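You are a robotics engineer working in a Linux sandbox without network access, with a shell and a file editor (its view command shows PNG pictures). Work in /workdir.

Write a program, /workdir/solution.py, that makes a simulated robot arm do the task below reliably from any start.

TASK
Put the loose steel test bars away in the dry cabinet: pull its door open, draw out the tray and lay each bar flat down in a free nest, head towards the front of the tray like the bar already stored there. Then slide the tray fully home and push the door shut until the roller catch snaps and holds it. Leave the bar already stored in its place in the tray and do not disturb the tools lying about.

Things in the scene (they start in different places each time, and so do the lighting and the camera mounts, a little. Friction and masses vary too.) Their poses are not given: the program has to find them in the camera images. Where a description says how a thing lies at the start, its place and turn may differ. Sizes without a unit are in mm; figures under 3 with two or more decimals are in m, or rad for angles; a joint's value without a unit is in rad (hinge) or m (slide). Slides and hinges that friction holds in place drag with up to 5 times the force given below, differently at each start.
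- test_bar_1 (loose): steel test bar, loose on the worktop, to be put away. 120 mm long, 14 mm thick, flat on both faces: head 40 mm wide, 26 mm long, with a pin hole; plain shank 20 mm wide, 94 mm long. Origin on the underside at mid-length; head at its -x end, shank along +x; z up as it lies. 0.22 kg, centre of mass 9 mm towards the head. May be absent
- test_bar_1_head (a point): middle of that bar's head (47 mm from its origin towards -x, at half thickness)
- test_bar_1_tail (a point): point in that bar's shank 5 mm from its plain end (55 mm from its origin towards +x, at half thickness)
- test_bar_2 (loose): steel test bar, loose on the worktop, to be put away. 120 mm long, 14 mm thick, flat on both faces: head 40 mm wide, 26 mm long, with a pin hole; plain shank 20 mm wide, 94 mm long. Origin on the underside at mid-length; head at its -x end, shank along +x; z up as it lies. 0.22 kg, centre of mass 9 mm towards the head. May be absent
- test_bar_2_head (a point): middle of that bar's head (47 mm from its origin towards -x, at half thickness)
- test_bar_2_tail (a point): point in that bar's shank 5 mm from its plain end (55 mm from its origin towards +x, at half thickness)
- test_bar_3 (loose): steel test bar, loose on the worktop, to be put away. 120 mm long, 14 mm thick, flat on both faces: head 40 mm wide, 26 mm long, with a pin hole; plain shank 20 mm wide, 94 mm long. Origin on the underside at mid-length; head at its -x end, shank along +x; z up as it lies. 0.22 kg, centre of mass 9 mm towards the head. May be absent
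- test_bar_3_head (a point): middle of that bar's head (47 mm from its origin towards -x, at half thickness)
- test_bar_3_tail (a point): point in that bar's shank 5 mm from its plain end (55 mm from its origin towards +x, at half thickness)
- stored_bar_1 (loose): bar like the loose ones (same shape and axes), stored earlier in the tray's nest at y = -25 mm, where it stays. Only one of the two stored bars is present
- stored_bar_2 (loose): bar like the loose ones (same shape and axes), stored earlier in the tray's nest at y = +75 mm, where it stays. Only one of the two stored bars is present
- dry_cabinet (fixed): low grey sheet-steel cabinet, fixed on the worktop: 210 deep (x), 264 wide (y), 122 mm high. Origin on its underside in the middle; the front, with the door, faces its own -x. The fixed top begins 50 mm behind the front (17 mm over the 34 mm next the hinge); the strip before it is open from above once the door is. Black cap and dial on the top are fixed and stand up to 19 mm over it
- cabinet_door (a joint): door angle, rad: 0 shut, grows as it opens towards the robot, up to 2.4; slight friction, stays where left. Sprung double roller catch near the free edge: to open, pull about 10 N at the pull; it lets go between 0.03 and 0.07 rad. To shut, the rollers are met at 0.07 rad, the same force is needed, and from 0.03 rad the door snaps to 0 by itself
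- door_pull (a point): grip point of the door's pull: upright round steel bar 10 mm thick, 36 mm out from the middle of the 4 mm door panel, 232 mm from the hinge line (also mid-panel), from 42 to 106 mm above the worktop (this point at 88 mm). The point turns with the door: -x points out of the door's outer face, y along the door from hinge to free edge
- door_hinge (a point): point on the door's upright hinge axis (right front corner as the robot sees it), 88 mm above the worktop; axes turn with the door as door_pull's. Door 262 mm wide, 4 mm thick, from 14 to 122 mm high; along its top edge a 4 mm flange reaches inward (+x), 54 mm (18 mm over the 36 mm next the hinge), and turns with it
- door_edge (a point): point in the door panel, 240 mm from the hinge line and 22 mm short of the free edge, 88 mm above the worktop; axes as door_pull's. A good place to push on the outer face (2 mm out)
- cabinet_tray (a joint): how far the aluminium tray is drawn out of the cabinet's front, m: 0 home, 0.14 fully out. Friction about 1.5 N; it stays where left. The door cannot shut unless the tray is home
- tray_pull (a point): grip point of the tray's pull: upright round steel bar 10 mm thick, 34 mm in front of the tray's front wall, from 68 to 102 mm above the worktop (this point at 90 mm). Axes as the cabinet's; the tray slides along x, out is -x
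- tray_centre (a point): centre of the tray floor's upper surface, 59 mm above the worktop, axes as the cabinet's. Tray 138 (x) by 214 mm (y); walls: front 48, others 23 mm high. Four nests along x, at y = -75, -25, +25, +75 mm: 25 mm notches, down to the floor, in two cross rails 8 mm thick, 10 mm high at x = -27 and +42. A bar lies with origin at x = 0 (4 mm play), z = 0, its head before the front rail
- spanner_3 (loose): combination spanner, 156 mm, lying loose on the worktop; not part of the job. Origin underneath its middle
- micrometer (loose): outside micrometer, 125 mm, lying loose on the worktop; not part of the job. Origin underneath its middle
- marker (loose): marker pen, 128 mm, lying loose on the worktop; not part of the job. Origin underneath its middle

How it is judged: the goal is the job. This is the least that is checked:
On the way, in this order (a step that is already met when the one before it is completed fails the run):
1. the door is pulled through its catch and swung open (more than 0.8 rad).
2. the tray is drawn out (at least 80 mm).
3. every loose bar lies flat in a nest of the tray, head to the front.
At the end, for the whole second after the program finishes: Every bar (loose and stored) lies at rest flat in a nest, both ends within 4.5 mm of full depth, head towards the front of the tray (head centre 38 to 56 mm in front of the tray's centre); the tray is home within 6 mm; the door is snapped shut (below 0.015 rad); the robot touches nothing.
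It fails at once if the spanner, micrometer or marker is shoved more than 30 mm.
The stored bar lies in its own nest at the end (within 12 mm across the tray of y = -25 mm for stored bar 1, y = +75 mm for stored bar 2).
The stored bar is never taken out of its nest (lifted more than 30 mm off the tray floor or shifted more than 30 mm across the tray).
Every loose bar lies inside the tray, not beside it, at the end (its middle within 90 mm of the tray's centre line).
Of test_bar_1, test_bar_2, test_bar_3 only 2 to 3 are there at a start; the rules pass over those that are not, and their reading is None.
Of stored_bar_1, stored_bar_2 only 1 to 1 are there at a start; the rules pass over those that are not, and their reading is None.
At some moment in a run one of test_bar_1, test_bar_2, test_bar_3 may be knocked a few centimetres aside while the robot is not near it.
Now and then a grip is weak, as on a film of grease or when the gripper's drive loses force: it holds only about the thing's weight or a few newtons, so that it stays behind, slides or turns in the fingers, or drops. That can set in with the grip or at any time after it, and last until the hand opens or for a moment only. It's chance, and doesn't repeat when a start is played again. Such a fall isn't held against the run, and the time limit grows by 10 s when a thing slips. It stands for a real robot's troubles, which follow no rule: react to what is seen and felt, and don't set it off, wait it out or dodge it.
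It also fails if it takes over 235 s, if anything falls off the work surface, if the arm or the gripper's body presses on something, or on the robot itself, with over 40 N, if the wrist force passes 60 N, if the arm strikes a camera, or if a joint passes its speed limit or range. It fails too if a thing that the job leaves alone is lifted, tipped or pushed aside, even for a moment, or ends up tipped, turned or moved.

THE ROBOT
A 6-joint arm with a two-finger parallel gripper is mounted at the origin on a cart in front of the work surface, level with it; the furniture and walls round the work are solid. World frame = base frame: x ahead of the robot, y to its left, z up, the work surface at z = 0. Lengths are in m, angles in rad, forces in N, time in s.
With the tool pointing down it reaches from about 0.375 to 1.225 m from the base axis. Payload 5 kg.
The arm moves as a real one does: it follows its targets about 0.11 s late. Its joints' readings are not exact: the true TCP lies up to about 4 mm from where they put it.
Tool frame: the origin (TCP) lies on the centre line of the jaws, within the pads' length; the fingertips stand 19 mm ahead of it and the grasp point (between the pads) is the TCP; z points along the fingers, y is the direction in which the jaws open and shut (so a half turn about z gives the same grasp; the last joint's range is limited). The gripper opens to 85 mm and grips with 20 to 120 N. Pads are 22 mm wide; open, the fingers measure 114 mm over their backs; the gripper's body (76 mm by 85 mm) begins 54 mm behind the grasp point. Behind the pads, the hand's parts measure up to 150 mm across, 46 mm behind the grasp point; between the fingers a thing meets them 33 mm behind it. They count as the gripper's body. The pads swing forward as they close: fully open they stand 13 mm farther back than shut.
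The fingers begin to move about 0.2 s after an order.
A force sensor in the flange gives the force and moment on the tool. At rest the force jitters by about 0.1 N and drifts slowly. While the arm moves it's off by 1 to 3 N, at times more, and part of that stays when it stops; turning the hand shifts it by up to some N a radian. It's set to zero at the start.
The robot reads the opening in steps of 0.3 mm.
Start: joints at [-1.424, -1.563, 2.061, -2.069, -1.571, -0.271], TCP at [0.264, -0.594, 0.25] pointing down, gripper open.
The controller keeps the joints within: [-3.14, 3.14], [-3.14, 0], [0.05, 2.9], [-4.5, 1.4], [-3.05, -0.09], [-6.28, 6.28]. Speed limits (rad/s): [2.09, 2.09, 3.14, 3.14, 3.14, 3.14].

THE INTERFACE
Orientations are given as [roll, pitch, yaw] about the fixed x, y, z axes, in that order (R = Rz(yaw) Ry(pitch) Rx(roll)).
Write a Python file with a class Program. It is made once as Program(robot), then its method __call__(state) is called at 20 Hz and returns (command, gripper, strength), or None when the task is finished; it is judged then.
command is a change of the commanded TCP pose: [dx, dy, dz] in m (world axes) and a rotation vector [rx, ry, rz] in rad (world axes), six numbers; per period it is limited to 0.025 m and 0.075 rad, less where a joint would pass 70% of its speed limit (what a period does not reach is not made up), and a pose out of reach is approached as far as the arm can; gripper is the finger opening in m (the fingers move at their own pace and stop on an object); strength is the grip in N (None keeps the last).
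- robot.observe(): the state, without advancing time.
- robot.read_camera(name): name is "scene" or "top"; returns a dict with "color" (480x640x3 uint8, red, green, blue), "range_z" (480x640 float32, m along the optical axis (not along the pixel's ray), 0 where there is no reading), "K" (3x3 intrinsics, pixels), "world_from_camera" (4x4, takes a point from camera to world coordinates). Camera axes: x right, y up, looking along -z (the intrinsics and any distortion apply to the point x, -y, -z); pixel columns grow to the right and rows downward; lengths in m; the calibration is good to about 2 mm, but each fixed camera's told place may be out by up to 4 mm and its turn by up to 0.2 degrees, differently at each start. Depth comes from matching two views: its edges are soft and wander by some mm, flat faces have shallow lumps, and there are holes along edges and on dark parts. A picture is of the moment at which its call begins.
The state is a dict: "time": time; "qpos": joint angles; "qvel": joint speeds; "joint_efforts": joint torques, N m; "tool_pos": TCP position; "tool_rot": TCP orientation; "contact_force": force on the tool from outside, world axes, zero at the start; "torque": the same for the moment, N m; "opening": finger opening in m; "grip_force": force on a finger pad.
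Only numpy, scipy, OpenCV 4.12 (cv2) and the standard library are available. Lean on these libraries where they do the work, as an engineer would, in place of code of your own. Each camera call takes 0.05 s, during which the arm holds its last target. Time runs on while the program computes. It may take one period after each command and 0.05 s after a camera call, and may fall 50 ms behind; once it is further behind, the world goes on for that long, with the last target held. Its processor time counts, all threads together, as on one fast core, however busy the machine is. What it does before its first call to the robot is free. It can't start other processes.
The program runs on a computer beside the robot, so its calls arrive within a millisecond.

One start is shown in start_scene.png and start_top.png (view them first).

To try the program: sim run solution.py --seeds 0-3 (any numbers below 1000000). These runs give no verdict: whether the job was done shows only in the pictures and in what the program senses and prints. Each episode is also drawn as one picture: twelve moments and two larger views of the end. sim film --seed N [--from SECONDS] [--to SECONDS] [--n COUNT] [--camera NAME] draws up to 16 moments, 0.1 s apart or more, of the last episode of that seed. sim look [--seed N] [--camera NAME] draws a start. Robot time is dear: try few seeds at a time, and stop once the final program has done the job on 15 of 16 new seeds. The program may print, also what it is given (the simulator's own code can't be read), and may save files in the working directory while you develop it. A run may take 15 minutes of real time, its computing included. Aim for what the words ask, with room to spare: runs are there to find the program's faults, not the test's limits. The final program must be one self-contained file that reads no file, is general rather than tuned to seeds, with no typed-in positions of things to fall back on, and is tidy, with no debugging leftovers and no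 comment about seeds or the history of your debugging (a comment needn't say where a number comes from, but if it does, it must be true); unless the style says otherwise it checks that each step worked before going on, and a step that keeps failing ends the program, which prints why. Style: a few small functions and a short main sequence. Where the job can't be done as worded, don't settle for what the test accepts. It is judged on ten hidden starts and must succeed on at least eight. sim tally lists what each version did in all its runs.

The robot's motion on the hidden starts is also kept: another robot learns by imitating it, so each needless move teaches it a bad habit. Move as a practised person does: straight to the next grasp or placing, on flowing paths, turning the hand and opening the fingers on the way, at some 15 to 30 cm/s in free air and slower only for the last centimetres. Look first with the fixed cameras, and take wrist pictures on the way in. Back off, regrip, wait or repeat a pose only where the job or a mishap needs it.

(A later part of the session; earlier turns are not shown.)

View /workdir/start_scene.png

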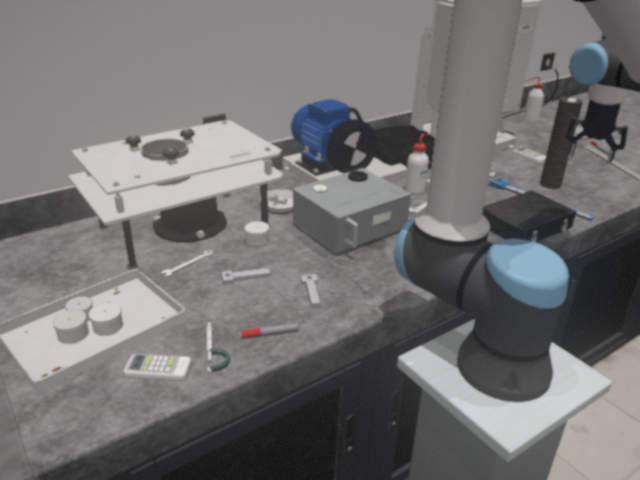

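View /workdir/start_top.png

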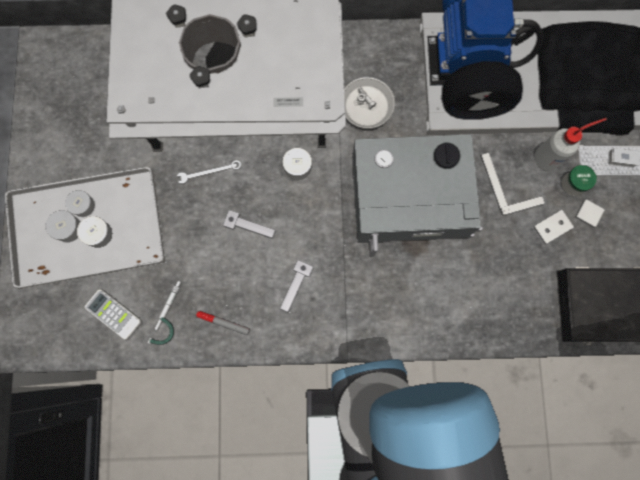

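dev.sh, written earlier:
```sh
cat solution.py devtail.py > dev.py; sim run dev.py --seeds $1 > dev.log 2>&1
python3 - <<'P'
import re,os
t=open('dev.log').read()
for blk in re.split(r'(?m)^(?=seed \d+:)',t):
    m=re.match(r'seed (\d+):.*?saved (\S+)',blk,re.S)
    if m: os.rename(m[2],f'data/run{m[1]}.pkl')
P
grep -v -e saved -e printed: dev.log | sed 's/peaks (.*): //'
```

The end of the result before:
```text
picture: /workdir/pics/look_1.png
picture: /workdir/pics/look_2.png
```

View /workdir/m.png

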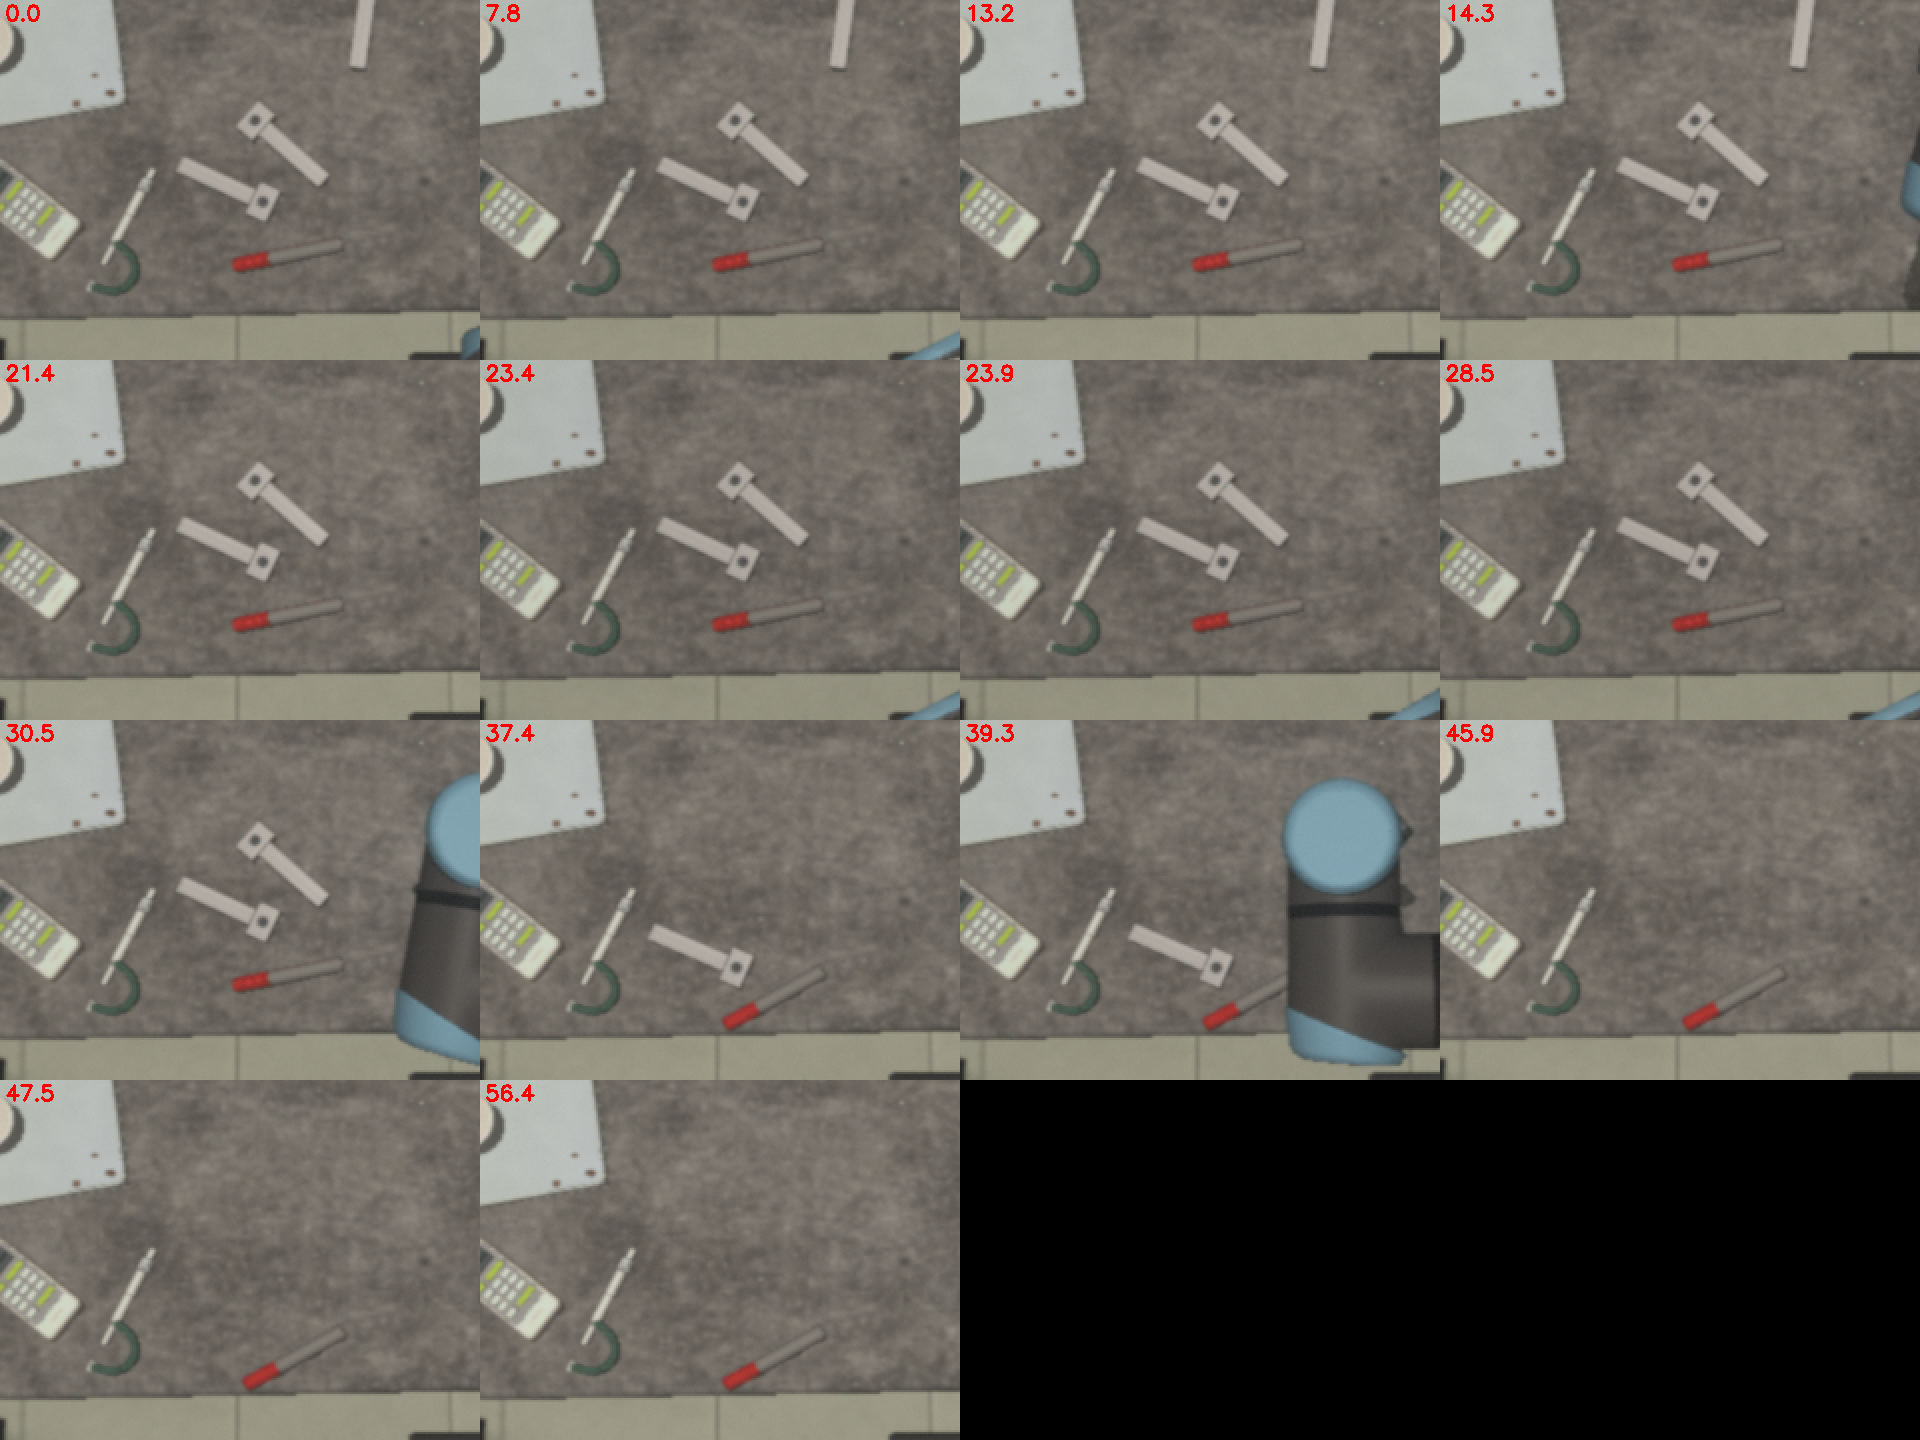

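```bash
cd /workdir && cat solution.py
```

```bash
cd /workdir && sim tally | tail -40; cat dev.sh; cat ends.py; cat devtail.py
```

```text
"""Put the loose test bars away in the dry cabinet.

Everything is located with the top camera. The arm feels the door pull's arc and the tray's pull, which
tells it how far the camera's world is shifted from its own. Plane poses are (x, y, yaw), hand poses
(x, y, z, yaw) with the tool pointing down; units are m, rad, N and s.
"""
from collections import deque, namedtuple

import cv2
import numpy as np
from scipy.spatial.transform import Rotation

cv2.setNumThreads(1)

# Cabinet, in its own frame
CABINET_TOP = 0.122
CABINET_OUTLINE = [(-0.110, -0.132), (0.105, -0.132), (0.105, 0.132), (-0.110, 0.132)]  # with the door shut
HINGE = np.array([-0.108, -0.132])
DOOR_PULL = np.array([-0.036, 0.232])  # from the hinge, turning with the door
DOOR_PUSH = np.array([-0.013, 0.185])  # TCP when the side of the shut fingers touches the door
DOOR_OPEN = 2.2                        # takes the flange clear of the hand in the nest by the hinge
TRAY_PULL_X = -0.091                   # tray home
TRAY_TRAVEL = 0.140
TRAY_OUT_X = -0.128                    # tray's centre when fully out
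TRAY_FLOOR = 0.059
RAILS = np.array([-0.027, 0.042])      # from the tray's centre
NESTS = (-0.075, -0.025, 0.025, 0.075)

# Bar, in its own frame
BAR_THICK = 0.014
BAR_HOLE_X = -0.047
BAR_GRIP_X = -0.005    # near the centre of mass, with the pads clear of the tray's front rail
HINGE_GRIP_X = -0.011  # for the nest by the hinge, where the hand must fit the notch in the door's flange
BAR_OUTLINE = [(-0.06, -0.02), (-0.034, -0.02), (-0.034, -0.01), (0.06, -0.01),
               (0.06, 0.01), (-0.034, 0.01), (-0.034, 0.02), (-0.06, 0.02)]

# Hand
DT = 0.05
FAST, MEDIUM, SLOW, GENTLE, CREEP = 0.28, 0.18, 0.06, 0.018, 0.008
TURN_RATE = 1.3
YAW_RANGE = (-5.2, 4.9)  # keeps the last joint within its range anywhere over the work
SENSOR_LEVER = 0.265     # from the force sensor to the pads
FINGER_STIFFNESS = 60e3
YIELD = 2e-5             # m per N and period by which the hand gives way to a side force
PULL_GRIPPED = 0.009     # opening read on a pull
PULL_LOST = 0.018        # how far the hand has run past a pull when the fingers close on nothing
PULL_Z = 0.102
CLEAR_Z = 0.170          # fingertips and a held bar pass over the cabinet
GRIP_Z = 0.0235          # TCP above the underside of a gripped bar
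FINGERTIP = 0.0185       # ahead of the TCP
# Boxes round the hand: (height above the fingertips, half width, reach beyond the pads' faces)
HAND_BOXES = ((0.002, 0.011, 0.012), (0.030, 0.018, 0.033), (0.065, 0.018, 0.048), (0.068, 0.039, 0.028))
TRIES = 5                # at a pull
MISHAPS = 7              # with the bars, in all

Bar = namedtuple("Bar", "pose top slope")        # top: height of the upper face at mid-length
Grip = namedtuple("Grip", "bar x opening room")  # x: along the bar; room: from the hand to other things


class Failed(Exception):
    """A step did not work and cannot be put right."""


# ---------------------------------------------------------------- geometry

def wrap(angle, period=2 * np.pi):
    return (angle + period / 2) % period - period / 2


def axes(yaw):
    """Rows are the x and y axes of a frame turned by yaw."""
    return np.array([[np.cos(yaw), np.sin(yaw)], [-np.sin(yaw), np.cos(yaw)]])


def to_world(pose, points):
    return np.asarray(points) @ axes(pose[-1]) + pose[:2]


def to_local(pose, points):
    return (np.asarray(points) - pose[:2]) @ axes(pose[-1]).T


def grid(x0, x1, y0, y1, cell=0.002):
    xs, ys = np.arange(x0, x1 + cell / 2, cell), np.arange(y0, y1 + cell / 2, cell)
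    return np.stack(np.meshgrid(xs, ys, indexing="ij"), -1)


def split_outline(corners, length):
    """A polygon as an array of short edges."""
    edges = []
    for a, b in zip(np.array(corners), np.roll(corners, -1, 0)):
        points = np.linspace(a, b, 1 + max(1, round(np.linalg.norm(b - a) / length)))
        edges += zip(points[:-1], points[1:])
    return np.array(edges)


def normals(edges):
    along = edges[:, 1] - edges[:, 0]
    return along @ axes(-np.pi / 2) / np.linalg.norm(along, axis=1)[:, None]


def at_height(pose, z):
    return np.array([pose[0], pose[1], z, pose[3]])


def glide(values, durations):
    """One value per period through the given ones, with rounded corners and a soft start and stop."""
    knots = np.r_[0, np.cumsum(np.maximum(durations, 1e-6))]
    window = np.hanning(10)[1:-1]
    times = np.arange(2 - len(window), knots[-1] / DT + len(window)) * DT
    return np.convolve(np.interp(times, knots, values), window / window.sum(), "valid")


CABINET_EDGES = split_outline(CABINET_OUTLINE, 0.04)
BAR_EDGES = split_outline(BAR_OUTLINE, 0.024)
HOLE_EDGES = split_outline(0.0062 * axes(np.arange(8) * np.pi / 4)[0].T + (BAR_HOLE_X, 0), 1)


# ---------------------------------------------------------------- vision

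class View:
    """One camera picture, with a correction applied to the camera's told pose."""

    def __init__(self, frame, correction):
        self.K, self.T = frame["K"], correction @ frame["world_from_camera"]
        self.colour = frame["color"].astype(np.float32)
        self.grey = cv2.cvtColor(self.colour, cv2.COLOR_RGB2GRAY)
        weight = cv2.GaussianBlur((frame["range_z"] > 0).astype(np.float32), (5, 5), 1.0)
        self.depth = cv2.GaussianBlur(frame["range_z"], (5, 5), 1.0) / np.where(weight > 0.1, weight, np.nan)
        self.height = self.points(*np.indices(self.depth.shape))[..., 2].astype(np.float32)

    def points(self, v, u):
        """World points of the pixels in rows v and columns u."""
        K = self.K
        rays = np.stack([(u - K[0, 2]) / K[0, 0], (K[1, 2] - v) / K[1, 1], -np.ones(u.shape)], -1)
        return (rays * self.depth[v, u, None]) @ self.T[:3, :3].T + self.T[:3, 3]

    def sample(self, image, xy, z):
        """Values of an image where it shows a 2-D array of world points at height z."""
        p = (np.dstack([xy, np.broadcast_to(z, xy.shape[:2])]) - self.T[:3, 3]) @ self.T[:3, :3]
        u = self.K[0, 2] - self.K[0, 0] * p[..., 0] / p[..., 2]
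        v = self.K[1, 2] + self.K[1, 1] * p[..., 1] / p[..., 2]
        return cv2.remap(image, np.float32(u), np.float32(v), cv2.INTER_LINEAR, borderMode=cv2.BORDER_REPLICATE)


def levelling(view):
    """Correction of the camera's pose that puts the worktop at z = 0."""
    points = view.points(*np.indices(view.depth.shape)[:, ::3, ::3]).reshape(-1, 3)
    rows, plane = np.c_[points[:, :2], np.ones(len(points))], np.zeros(3)
    for tolerance in (0.012, 0.005, 0.003):
        near = np.abs(points[:, 2] - rows @ plane) < tolerance
        plane = np.linalg.lstsq(rows[near], points[near, 2], rcond=None)[0]
    eye, correction = view.T[:3, 3], np.eye(4)
    correction[:3, :3] = Rotation.from_rotvec([-plane[1], plane[0], 0]).as_matrix()
    correction[:3, 3] = eye - correction[:3, :3] @ eye - [0, 0, plane @ [eye[0], eye[1], 1]]
    return correction


def fit_edges(view, pose, edges, z, reach, turn):
    """Shift an outline at height z by up to reach and turn it by up to turn, onto the colour edges."""
    step, half, normal = 0.00025, 6, normals(edges)
    lever = np.sum(edges.mean(1) @ axes(np.pi / 2) * normal, 1)
    on_edge = np.linspace(edges[:, 0], edges[:, 1], 7, axis=1)
    for scale in (1, 0.25):
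        n = int((1.5 * reach + turn * np.abs(lever).max()) * scale / step) + 2 * half
        across = on_edge[:, :, None] + np.arange(-n, n + 1)[:, None] * step * normal[:, None, None]
        strips = view.sample(view.colour, to_world(pose, across).reshape(-1, 2 * n + 1, 2), z)
        profile = strips.reshape(len(edges), 7, -1, 3).mean(1)
        contrast = np.linalg.norm(profile[:, 2 * half:] - profile[:, :-2 * half], axis=2) ** 0.7
        moves = (np.indices((17, 17, 17)).reshape(3, -1).T / 8 - 1) * scale * (reach, reach, turn)
        shift = np.rint(moves @ np.c_[normal, lever].T / step).astype(int) + n - half
        best = moves[contrast[np.arange(len(edges)), shift].sum(1).argmax()]
        pose = np.r_[to_world(pose, best[:2]), pose[2] + best[2]]
    return pose


def find_cabinet(view):
    """Pose of the shut cabinet: the patch of its height and size."""
    mask = np.uint8(np.abs(view.height - CABINET_TOP - 0.005) < 0.018)
    count, labels = cv2.connectedComponents(cv2.morphologyEx(mask, cv2.MORPH_OPEN, np.ones((9, 9))))
    for label in range(1, count):
        centre, size, angle = cv2.minAreaRect(np.float32(view.points(*np.nonzero(labels == label))[:, :2]))
        if np.abs(np.sort(size) - np.ptp(CABINET_OUTLINE, axis=0)).max() < 0.025:
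            yaw = wrap(np.radians(angle) + (np.pi / 2 if size[0] > size[1] else 0), np.pi)
            return fit_edges(view, np.r_[centre, yaw], CABINET_EDGES, CABINET_TOP, 0.008, 0.05)
    raise Failed("the cabinet is not to be seen")


def door_frame(cabinet, angle):
    return np.r_[to_world(cabinet, HINGE), cabinet[2] + angle]


def door_room(view, cabinet):
    """How far the door can be opened before it or its pull comes near anything on the worktop."""
    outer_side = grid(-0.045, 0, 0.10, 0.27, 0.005)
    for angle in np.linspace(1.8, DOOR_OPEN, 17):
        heights = view.sample(view.height, to_world(door_frame(cabinet, angle + 0.05), outer_side), 0.03)
        if np.sum((heights > 0.03) & (heights < 0.12)) > 2:
            break
    return angle


def find_door(view, cabinet):
    """The open door's angle, from its flange, or None if that is not to be seen."""
    flange, angles = grid(0, 0.05, 0.05, 0.15, 0.005), np.arange(0.8, 2.5, 0.01)
    cover = np.array([np.mean(np.abs(view.sample(view.height, to_world(door_frame(cabinet, angle), flange),
                                                 CABINET_TOP) - CABINET_TOP) < 0.02) for angle in angles])
    return angles[cover > 0.9 * cover.max()].mean() if cover.max() > 0.85 else None


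def find_tray(view, cabinet):
    """How far the open tray is out, from the dark teeth of its rails, or None if they are not to be seen."""
    lanes = to_world(cabinet, grid(-0.18, -0.02, -0.05, 0.05, 0.001)[:, ::50])
    grey, heights = (cv2.blur(view.sample(image, lanes, 0.066), (1, 5)) for image in (view.grey, view.height))
    darkness = np.clip(1 - grey / np.minimum(np.roll(grey, 8, 0), np.roll(grey, -8, 0)), 0, 0.4)
    darkness = np.mean(darkness * (heights < 0.08), axis=1)
    shifts = np.arange(-3, 45)
    score = darkness[np.rint((TRAY_OUT_X + RAILS + 0.18) * 1000).astype(int) + shifts[:, None]].min(1)
    return TRAY_TRAVEL - shifts[score.argmax()] / 1000 if score.max() > 0.07 else None


def edge_contrast(view, poses, z):
    """Colour step across each edge of a bar, for each of the poses."""
    middles = BAR_EDGES.mean(1) + np.array([-0.003, 0.003])[:, None, None] * normals(BAR_EDGES)
    turns = np.moveaxis(axes(poses[:, 2]), -1, 0)
    inner, outer = (view.sample(view.colour, side @ turns + poses[:, None, :2], z) for side in middles)
    return np.linalg.norm(inner - outer, axis=2)


def bar_at_hole(view, hole):
    """The bar whose pin hole is at this point, or None if the dark spot is something else."""
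    yaws = np.linspace(-np.pi, np.pi, 120, endpoint=False)
    poses = np.c_[hole[:2] - BAR_HOLE_X * axes(yaws)[0].T, yaws]
    contrast = edge_contrast(view, poses, hole[2])
    best = np.sqrt(contrast).sum(1).argmax()
    if np.median(contrast[best]) < 12:
        return None
    spine = grid(-0.048, 0.052, -0.002, 0.002)
    heights = view.sample(view.height, to_world(poses[best], spine), hole[2]).mean(1)
    if np.isnan(heights).any():
        return None
    slope, top = np.polyfit(spine[:, 0, 0], heights, 1)
    if abs(top - BAR_THICK) < 0.005:
        slope, top = 0, BAR_THICK
    if np.std(heights - slope * spine[:, 0, 0]) > 0.005 or top < BAR_THICK:
        return None
    pose = fit_edges(view, poses[best], np.r_[BAR_EDGES, HOLE_EDGES], top, 0.003, 0.06)
    face = view.sample(view.grey, to_world(pose, grid(-0.03, 0.054, -0.004, 0.004)), top)
    head = view.sample(view.grey, to_world(pose, grid(-0.056, -0.038, -0.016, 0.016)), top)
    sharp = np.percentile(edge_contrast(view, pose[None], top), 30) > 8
    plain = np.median(np.abs(np.diff(face[::2], axis=0))) < 0.014 * face.mean()
    pierced = head[3:7, 7:10].mean() < 0.75 * np.median(head)
    return Bar(pose, top, slope) if sharp and plain and pierced else None


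def find_bars(view):
    """All bars in plain sight, at any height. A pin hole is a spot darker than everything round it."""
    grey = cv2.GaussianBlur(view.grey, (3, 3), 0.8)
    ring = cv2.circle(np.zeros((9, 9), np.uint8), (4, 4), 4, 1)
    shade = grey / (cv2.erode(grey, ring) + 1)
    spots = (shade < 0.85) & (shade == cv2.erode(shade, np.ones((7, 7))))
    spots &= (view.height > 0.007) & (view.height < 0.16)
    bars = (bar_at_hole(view, hole) for hole in view.points(*np.nonzero(spots)))
    return [bar for bar in bars if bar]


def nest_state(view, nest):
    """One of empty, full, askew and hidden. The tail end is enough to go by when the arm hides the rest."""
    top = TRAY_FLOOR + BAR_THICK
    patch = view.sample(view.height, to_world(nest, grid(-0.046, 0.052, -0.008, 0.008)), top)
    seen = cv2.erode(np.uint8(patch.max(1) < 0.125), np.ones((13, 1))).ravel() > 0
    if not seen[-7:].all():
        return "hidden"
    heights = np.convolve(patch[seen, 3:6].mean(1), np.ones(7) / 7, "valid")
    if np.abs(heights - TRAY_FLOOR).max() < 0.007:
        return "empty"
    return "full" if np.abs(heights - top + 0.001).max() < 0.006 else "askew"


def thin_walls(cabinet, draw, door_angle):
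    """Points along the top edges of the sheet metal, which the depth camera blurs."""
    front = TRAY_OUT_X + TRAY_TRAVEL - draw - 0.069
    tops = [((front, -0.107, 0.107), (front, 0.107, 0.107))]
    for side in (-1, 1):
        tops += [((front, side * 0.107, 0.082), (front + 0.138, side * 0.107, 0.082)),
                 ((-0.105, side * 0.132, CABINET_TOP), (0, side * 0.132, CABINET_TOP))]
    flange = to_world(np.r_[HINGE, door_angle], [(0.017, 0), (0.017, 0.037), (0.053, 0.037), (0.053, 0.262)])
    flange = np.c_[flange, np.full(len(flange), CABINET_TOP)]
    tops += zip(flange[:-1], flange[1:])
    points = np.concatenate([np.linspace(a, b, 200) for a, b in tops])
    return np.c_[to_world(cabinet, points[:, :2]), points[:, 2]]


def things_round(view, bar):
    """Points on whatever lies round a bar, other than the bar itself and the arm."""
    cells = grid(-0.08, 0.11, -0.1, 0.1)
    x, y, xy = cells[..., 0], np.abs(cells[..., 1]), to_world(bar.pose, cells)
    off_bar = np.minimum(np.maximum(np.abs(x) - 0.06, y - 0.01), np.maximum(np.abs(x - BAR_HOLE_X) - 0.013, y - 0.02))
    heights, grey = (view.sample(image, xy, bar.top) for image in (view.height, view.grey))
    keep = (off_bar > 0.007) & (cv2.dilate(np.uint8(heights > 0.16), np.ones((11, 11))) == 0)
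    if bar.top == BAR_THICK:  # thin bright tools show better in colour than in depth
        tool = (grey > 1.45 * np.median(grey)) & (off_bar > 0.004) & (heights < BAR_THICK)
        heights[tool], keep[tool] = BAR_THICK, True
< truncated lines 304-531 >
...a tells by what the arm has felt: a shift, and a turn about the cabinet."""
        fix, centre = np.eye(4), self.cabinet[:2]
        fix[:2, :2] = axes(turn).T
        fix[:2, 3] = centre + shift - fix[:2, :2] @ centre
        self.correction = fix @ self.correction
        self.cabinet = self.cabinet + np.r_[shift, turn]

    # Places and routes

    def nest_pose(self, y):
        return np.r_[to_world(self.cabinet, (TRAY_OUT_X, y)), self.cabinet[2]]

    def door_pose(self, angle, point, z=PULL_Z):
        frame = door_frame(self.cabinet, angle)
        return np.r_[to_world(frame, point), z, self.arm.facing(frame[2])]

    def tray_pull(self, draw, y=0):
        return np.r_[to_world(self.cabinet, (TRAY_PULL_X - draw, y)), PULL_Z, self.arm.facing(self.cabinet[2])]

    def route(self, goal):
        """Legs up, over the cabinet and down to goal; over the open worktop they rise and fall on a slant."""
        def climb(end, other):
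            y, y_other = to_local(self.cabinet, [end[:2], other[:2]])[:, 1]
            share = np.clip((y - 0.22) / max(y - y_other, 0.01), 0, 0.5)
            high = at_height(end + share * (other - end), max(CLEAR_Z, end[2]))
            return at_height(end, min(end[2] + 0.065, high[2])) if share else high, high
        (lifted, risen), (above, over) = climb(self.arm.target, goal), climb(goal, self.arm.target)
        return [(lifted, MEDIUM), (risen, FAST), (over, FAST), (above, FAST), (goal, MEDIUM)]

    def reach(self, legs, what, opening=None):
        if not (yield from self.arm.move(legs, lambda: self.arm.bumped(12), opening)):
            raise Failed(f"the hand ran into something on its way to {what}")

    # Door

    def open_door(self):
        arm, goal = self.arm, door_room(self.view, self.cabinet)
        pull = self.door_pose(0, DOOR_PULL)
        yield from self.reach([(at_height(pull, CLEAR_Z), FAST), (pull, MEDIUM)], "the door's pull", 0.032)
        angle, felt = 0, []
        for attempt in range(TRIES):
            if (yield from arm.grip_pull()):
                if attempt == 0:
                    across = to_local(self.cabinet, arm.target[:2])[1] - (HINGE + DOOR_PULL)[1]
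                    self.shift_world(across * axes(self.cabinet[2])[1])
                angle = yield from self.swing_door(angle, goal, felt)
            if not arm.holds_pull():
                angle = max(angle - PULL_LOST / DOOR_PULL[1], 0)
            yield from arm.release(0.028)
            angle = find_door(self.take_picture(), self.cabinet) or angle
            if angle > goal - 0.08:
                self.door_angle = angle
                self.shift_world(np.linalg.lstsq(np.array(felt)[:, :2], np.array(felt)[:, 2], rcond=None)[0])
                return
            yield from self.reach([(self.door_pose(angle, DOOR_PULL), SLOW)], "the door's pull")
        raise Failed("the door would not open")

    def swing_door(self, start, goal, felt):
        """Take the pull round the hinge, giving way radially. Returns the angle at which it ended or was lost.

        Adds to felt how the pull's distance from the supposed hinge changed with the direction from it.
        """
        arm, hinge, radius = self.arm, to_world(self.cabinet, HINGE), np.linalg.norm(DOOR_PULL)
        stretch, arc = np.linalg.norm(arm.target[:2] - hinge) - radius, []
        past_catch = max(start, 0.08)
        for angle in glide([start, past_catch, goal], [(past_catch - start) / 0.25, (goal - past_catch) / 0.9]):
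            if not arm.holds_pull():
                yield from arm.halt()
                x, y = to_local(door_frame(self.cabinet, 0), arm.target[:2])
                angle, arc = np.arctan2(-x, y) - np.arctan2(-DOOR_PULL[0], DOOR_PULL[1]), arc[:-6]
                break
            if np.linalg.norm(arm.side_force) > 35:
                yield from arm.halt()
                raise Failed("the door is stuck")
            distance = np.linalg.norm(arm.pose[:2] - hinge)
            outward = (arm.pose[:2] - hinge) / distance
            push = arm.side_force @ outward
            arc.append([*outward, distance + push / FINGER_STIFFNESS])
            stretch += push * YIELD
            yield self.door_pose(angle, DOOR_PULL * (1 + stretch / radius))
        if len(arc) > 12:
            felt.extend(arc - np.mean(arc, axis=0))
        return angle

    def shut_door(self):
        """Push the door round with the shut fingers, and follow it a little way once the catch has taken it."""
        arm, start, z = self.arm, self.door_angle + 0.1, CABINET_TOP - 0.002
        behind = self.door_pose(start, DOOR_PUSH, z)
        behind[3] = arm.facing(behind[3], -start)
        yield from self.reach(self.route(behind), "the door's outer face", 0)
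        arm.tare()
        peak, let_go = 0, None
        for angle in glide([start, 0.10, 0.02, -0.025], [(start - 0.10) / 1.1, 0.5, 1.0]):
            push = -arm.side_force @ axes(self.cabinet[2] + angle)[0]
            gap = DOOR_PUSH[0] - to_local(door_frame(self.cabinet, 0), arm.pose[:2])[0]
            peak = max(peak, push) if gap < 0.02 else 0
            if let_go is None and gap < 0.009 and peak > 6 and push < 2:
                let_go = gap
            snapped = let_go is not None and (gap < let_go - 0.0025 or push > 5)
            if snapped or push > 30:
                break
            yield self.door_pose(angle, DOOR_PUSH, z)
        yield from arm.halt()
        yield from arm.move([(self.door_pose(max(angle, 0) + 0.12, DOOR_PUSH, CLEAR_Z + 0.01), MEDIUM)])
        if not snapped:
            raise Failed("the door's catch did not snap")

    # Tray

    def hand_draw(self):
        return TRAY_PULL_X - to_local(self.cabinet, self.arm.target[:2])[0]

    def slide_tray(self, sign, end, doubt, track):
        """Slide the held tray out (+1) or in (-1). True if its stop was felt, which may be doubt before end."""
        arm, (inward, across) = self.arm, axes(self.cabinet[2])
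        start, y = self.hand_draw(), to_local(self.cabinet, arm.target[:2])[1]
        run = max(sign * (end - start) - doubt, 0)
        for draw in glide([start, start + sign * run, end + sign * 0.025], [run / 0.15, (doubt + 0.025) / CREEP]):
            track.append(to_local(self.cabinet, arm.pose[:2]) + (0, arm.side_force @ across / FINGER_STIFFNESS))
            stopped = sign * arm.side_force @ inward > 11
            if stopped or not arm.holds_pull():
                break
            y += arm.side_force @ across * YIELD
            yield self.tray_pull(draw, y)
        yield from arm.halt(np.r_[sign * 0.0005 * inward, 0])
        return stopped and sign * (end - self.hand_draw()) < doubt + 0.002

    def move_tray(self, end, doubt):
        """Grip the pull, slide the tray to its stop and let go. Returns the pull's path in the cabinet's frame."""
        arm, sign, track = self.arm, 1 if end else -1, []
        for _ in range(TRIES):
            there = (yield from arm.grip_pull()) and (yield from self.slide_tray(sign, end, doubt, track))
            draw = self.hand_draw() - (0 if arm.holds_pull() else sign * PULL_LOST)
            yield from arm.release(0.024)
            if there:
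                return np.array(track)
            doubt = 0.013
            yield from self.reach([(self.tray_pull(np.clip(draw, 0, TRAY_TRAVEL)), SLOW)], "the tray's pull")
        raise Failed("the tray would not " + ("come out" if end else "go home"))

    def go_to_tray_pull(self, draw):
        yield from self.reach(self.route(self.tray_pull(draw)), "the tray's pull", 0.020)

    def draw_tray(self, start=0):
        yield from self.go_to_tray_pull(start)
        track = yield from self.move_tray(TRAY_TRAVEL, 0.005 if start else 0.003)
        if not start:
            slope, across = np.polyfit(*track.T, 1)
            self.shift_world(across * axes(self.cabinet[2])[1], slope)
        self.look(into_tray=True)

    def push_tray_home(self):
        nudged_in = TRAY_TRAVEL - (find_tray(self.view, self.cabinet) or TRAY_TRAVEL)
        yield from self.move_tray(0, 0.005 + np.clip(nudged_in, 0, 0.015))

    # Bars

    def stow_bars(self):
        """Ends with the open hand round the tray's pull and every bar seen in a nest."""
        self.stored = self.nests_that_are("full")
        mishaps, surveyed = 0, False
        while mishaps < MISHAPS:
            if self.bars_to_go() <= 0:
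                yield from self.go_to_tray_pull(TRAY_TRAVEL)
                self.look(into_tray=True)
                if self.bars_to_go() <= 0 and not self.loose:
                    return
                self.bar_count = max(self.bar_count, len(self.loose) + len(self.nests_that_are("full")) - 1)
            elif plan := self.next_bar():
                if (yield from self.stow(*plan)):
                    surveyed = False
                    continue
            elif surveyed and not self.nests_that_are("askew"):
                yield from self.fetch_from_tray_side()
            yield from self.survey()
            mishaps, surveyed = mishaps + 1, True
        raise Failed(f"{self.bars_to_go()} bar(s) could not be found, gripped or laid in a nest")

    def next_bar(self):
        """The next grip and its nest, or None. The leftmost free nests are filled, from the hinge side on."""
        free = (self.nests_that_are("empty") or self.nests_that_are("askew"))[-self.bars_to_go():]
        best_x = HINGE_GRIP_X if NESTS[0] in free else BAR_GRIP_X
        walls = thin_walls(self.cabinet, TRAY_TRAVEL, self.door_angle)
        grips = [grip for bar in self.loose if (grip := choose_grip(self.view, walls, bar, best_x)).room > -0.003]
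        if not (free and grips):
            return None
        grip = min(grips, key=lambda grip: (grip.bar.top < TRAY_FLOOR, grip.room < 0.002, abs(grip.x - best_x) > 0.005,
                                            self.distance_to_tray(grip.bar)))
        return grip, free[-1] if NESTS[0] in free and abs(grip.x - best_x) > 0.005 else free[0]

    def distance_to_tray(self, bar):
        return np.linalg.norm(bar.pose[:2] - self.nest_pose(0)[:2])

    def fetch_from_tray_side(self):
        """With the tray pushed in for the while, move a bar that lies under it or too close to it."""
        yield from self.go_to_tray_pull(TRAY_TRAVEL)
        yield from self.push_tray_home()
        yield from self.look_from(self.door_pose(self.door_angle, DOOR_PULL), into_tray=False)
        if not self.loose:
            raise Failed("a bar is missing")
        bar = min(self.loose, key=self.distance_to_tray)
        grip = choose_grip(self.view, thin_walls(self.cabinet, 0, self.door_angle), bar, BAR_GRIP_X)
        if grip.room < -0.005 or self.free_spot is None:
            raise Failed("there is no room for the fingers beside a bar")
        if (yield from self.pick(grip)):
            yield from self.put_back()
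        yield from self.draw_tray()

    def stow(self, grip, nest):
        """Pick and place one bar. One that is held badly is put back; one that stays behind is gripped again."""
        for _ in range(2):
            if not (yield from self.pick(grip)):
                return False
            gripped_at = self.arm.target
            if grip.bar.top == BAR_THICK:
                self.free_spot = gripped_at
            level = abs(grip.bar.slope) < 0.04
            if level and (yield from self.place(grip, nest)):
                return True
            barely_lifted = np.linalg.norm((self.arm.pose - gripped_at)[:3]) < 0.025
            yield from self.arm.wait(0.15)
            if self.arm.state["opening"] > 0.008:
                yield from self.put_back()
                break
            if not barely_lifted or grip.bar.top > BAR_THICK:
                break
        return False

    def pick(self, grip):
        """Grip a bar, checking once more on the way in that it still lies there."""
        arm, bar = self.arm, grip.bar
        z = bar.top + bar.slope * grip.x - BAR_THICK + GRIP_Z
        yaw = arm.facing(bar.pose[2], wrap(self.cabinet[2] - bar.pose[2]))
        pose = np.r_[to_world(bar.pose, (grip.x, 0)), z, yaw]
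        check_due = np.linalg.norm(arm.target[:2] - pose[:2]) > 0.25

        def trouble():
            nonlocal check_due
            if check_due and np.linalg.norm(arm.target[:2] - pose[:2]) < 0.19:
                check_due = False
                return self.has_moved(bar)
            return arm.bumped()

        if np.linalg.norm(arm.target[:3] - pose[:3]) < 0.03:  # it has just stayed behind
            yield from arm.release(grip.opening)
            legs = [(at_height(pose, arm.target[2]), SLOW), (pose, GENTLE)]
        else:
            legs = self.route(at_height(pose, z + 0.016)) + [(pose, SLOW)]
        if not (yield from arm.move(legs, trouble, grip.opening)):
            return False
        arm.opening, arm.strength = 0, 30 + 800 * abs(grip.x - BAR_GRIP_X)
        yield from arm.wait(0.4)
        if not arm.holds_bar():
            yield from arm.release(max(grip.opening, arm.state["opening"] + 0.006))
            return False
        return True

    def place(self, grip, y):
        """Carry the bar to nest y, touch the tray's front wall with its head to find the nest, and lay it in."""
        arm, nest = self.arm, self.nest_pose(y)
        yaw, inward = arm.target[3] + wrap(nest[2] - grip.bar.pose[2]), axes(nest[2])[0]

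        def hand(x, across, height):
            return np.r_[to_world(nest, (x, across)), TRAY_FLOOR + height + GRIP_Z, yaw]

        def trouble():
            return arm.bumped() or not arm.holds_bar()

        def at_wall():
            return arm.pose[2] < TRAY_FLOOR + GRIP_Z + 0.04 and arm.jolt[:2] @ inward > 1.5

        legs = self.route(hand(grip.x, 0, 0.055))
        legs += [(hand(grip.x, 0, 0.029), 2 * SLOW), (hand(grip.x - 0.02, 0, 0.029), GENTLE)]
        yield from arm.move(legs, lambda: at_wall() or trouble(), back=np.r_[0.0038 * inward, 0.0005])
        if not at_wall():
            return False
        x = to_local(nest, arm.target[:2])[0]
        depth = 0.007 if y == NESTS[0] or np.abs(x - RAILS).min() < 0.017 else 0.0015
        for across in (0, 0.002, -0.002):
            legs = [(hand(x, across, 0.014), SLOW), (hand(x, across, depth), GENTLE)]
            clean = yield from arm.move(legs, trouble)
            if not arm.holds_bar():
                break
            if clean or arm.pose[2] < TRAY_FLOOR + GRIP_Z + 0.006:
                self.nests[y] = "full"
                yield from arm.release(0.024)
                self.look()
                return True
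        return False

    def put_back(self):
        """Lay the held bar flat on the worktop, to be gripped afresh."""
        arm, spot = self.arm, self.free_spot + (0, 0, 0.001, 0)
        arm.strength = 20
        legs = self.route(spot + (0, 0, 0.04, 0)) + [(spot + (0, 0, 0.008, 0), SLOW), (spot, GENTLE)]
        yield from arm.move(legs, lambda: arm.bumped(20) or arm.state["opening"] < 0.008)
        yield from arm.release(0.030)
```

```text
versions 1-8: 31 runs
version 9, dev.py: 2 runs, on seeds 4-5; peak wrist force 29 N, highest fall 52 mm, largest shift of a thing to be left alone 0 mm
version 10, dev.py: 1 runs, on seeds 4; peak wrist force 38 N, highest fall 27 mm, largest shift of a thing to be left alone 0 mm
version 11, dev.py: 4 runs, on seeds 5-7,11; peak wrist force 30 N, highest fall 3 mm, largest shift of a thing to be left alone 0 mm
version 12, dev.py: 4 runs, on seeds 8-10,12; peak wrist force 30 N, highest fall 100 mm, largest shift of a thing to be left alone 0 mm
version 13, dev.py: 2 runs, on seeds 9,13; peak wrist force 30 N, highest fall 48 mm, largest shift of a thing to be left alone 0 mm
version 14, dev.py: 2 runs, on seeds 14-15; peak wrist force 28 N, highest fall 3 mm, largest shift of a thing to be left alone 0 mm
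version 15, dev.py: 1 runs, on seeds 9; peak wrist force 30 N, highest fall 47 mm, largest shift of a thing to be left alone 0 mm
version 16, dev.py: 3 runs, on seeds 16-18; peak wrist force 30 N, highest fall 48 mm, largest shift of a thing to be left alone 47 mm
version 17, dev.py: 1 runs, on seeds 17; peak wrist force 29 N, highest fall 15 mm, largest shift of a thing to be left alone 47 mm
version 18, dev.py: 1 runs, on seeds 18; peak wrist force 29 N, highest fall 18 mm, largest shift of a thing to be left alone 0 mm
version 19, dev.py: 1 runs, on seeds 17; peak wrist force 29 N, highest fall 3 mm, largest shift of a thing to be left alone 47 mm
version 20, solution.py as it stands: 16 runs, on seeds 100-115; peak wrist force 32 N, highest fall 3 mm, largest shift of a thing to be left alone 0 mm
cat solution.py devtail.py $2 > dev.py; sim run dev.py --seeds $1 > dev.log 2>&1
python3 - <<'P'
import re,os
t=open('dev.log').read()
for blk in re.split(r'(?m)^(?=seed \d+:)',t):
    m=re.match(r'seed (\d+):.*?saved (\S+)',blk,re.S)
    if m: os.rename(m[2],f'data/run{m[1]}.pkl')
P
grep -v -e saved -e printed: dev.log | sed 's/peaks (.*): //'
import sys
from v import *
from solution import *
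o=[]
for s in sys.argv[1:]:
    log,pics,cab,L=pickle.load(open(f'data/run{s}.pkl','rb'))
    a,b=pics[-3][2],pics[-2][2]
    im=np.hstack([ortho(dict(a,world_from_camera=View(a,L).T),.073,-.22,-.04,-.14,.14,.0006,pose=cab)[:300],ortho(dict(b,world_from_camera=View(b,L).T),.122,-.17,.01,-.14,.14,.0006,pose=cab)[:300]])
    cv2.putText(im,s,(5,20),0,.7,(0,0,255),2);o.append(im)
if len(o)%2:o.append(o[0]*0)
cv2.imwrite('m.png',np.vstack([np.hstack(o[i:i+2]) for i in range(0,len(o),2)]))

import pickle, time, os, inspect
np.set_printoptions(precision=1,suppress=True,linewidth=200)
_P=Program
FAULTS=[]
class _R:
    def __init__(s,r): s.r=r; s.pics=[]; s.t=0
    def observe(s): return s.r.observe()
    def read_camera(s,n):
        c=s.r.read_camera(n); s.pics.append((s.t,n,c)); return c
class Program(_P):
    def __init__(s,robot):
        s.log=[]; s.tag=''; s.cnt={}; s.fault=None; s.used=set()
        for n in 'open_door swing_door draw_tray slide_tray pick place put_back fetch_from_tray_side survey move_tray shut_door'.split(): setattr(s,n,s._w(n,getattr(s,n)))
        super().__init__(_R(robot))
    def _w(s,n,f):
        def g(*a,**k):
            old=s.tag; s.tag=n; t=s.arm.state['time']; s.cnt[n]=s.cnt.get(n,0)+1; s.t0=t
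            r=yield from f(*a,**k)
            x=''
            if n=='pick':
                x='bar %s top %.0f x %.0f op %.0f room %.0f'%(a[0].bar.pose*[1e3,1e3,57.3],a[0].bar.top*1e3,a[0].x*1e3,a[0].opening*1e3,a[0].room*1e3)
                s.lastpick=a[0]
            if n=='place': x='nest %.0f z %.1f dxy %s'%(a[1]*1e3,(s.arm.pose[2]-GRIP_Z-TRAY_FLOOR)*1e3,(to_local(s.nest_pose(a[1]),s.arm.pose[:2])-[a[0].x,0])*1e3)
            if n=='slide_tray': print('%.1f-%.1f slide'%(t,s.arm.state['time']),r,a[3][-1]*1e3)
            elif n not in('draw_tray','move_tray'): print('%.1f-%.1f'%(t,s.arm.state['time']),n,r,x)
            s.tag=old
            return r
        return g
    def shift_world(s,d,turn=0):
        print('   shift',d@axes(s.cabinet[2]).T*1e3,'turn %.1f'%(turn*1e3)); super().shift_world(d,turn)
    def look(s,into_tray=False):
        super().look(into_tray)
        if into_tray: print('   tray',''.join(nest_state(s.view,s.nest_pose(y))[0] for y in NESTS),s.bar_count,[str(b.pose*[1e3,1e3,57.3])+'@%.0f'%(b.top*1e3) for b in s.loose],
          [str(to_local(s.nest_pose(0),b.pose[:2])*1e3) for b in find_bars(s.view) if s.on_tray(b)])
    def __call__(s,st):
        s.robot.t=st['time']
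        for i,(tag,n,cond,dur,op) in enumerate(FAULTS):
            if i not in s.used and s.tag==tag and s.cnt[tag]==n and cond(s,st['time']-s.t0,to_local(s.cabinet,st['tool_pos'][:2]),st['tool_pos'][2]):
                s.used.add(i); s.fault=(st['time']+dur,op); print('   FAULT',tag,'%.1f'%st['time'])
        r=super().__call__(st)
        if r is not None and s.fault and st['time']<s.fault[0]: r=(r[0],s.fault[1],r[2])
        s.log.append((s.tag,s.arm.target.copy(),s.arm.opening,st))
        if r is None:
            s.robot.read_camera('top'); s.robot.read_camera('scene')
            fn='data/r%d_%d.pkl'%(time.time()*1000,os.getpid())
            pickle.dump((s.log,s.robot.pics,s.cabinet,s.correction),open(fn,'wb')); print('saved',fn)
        return r
```

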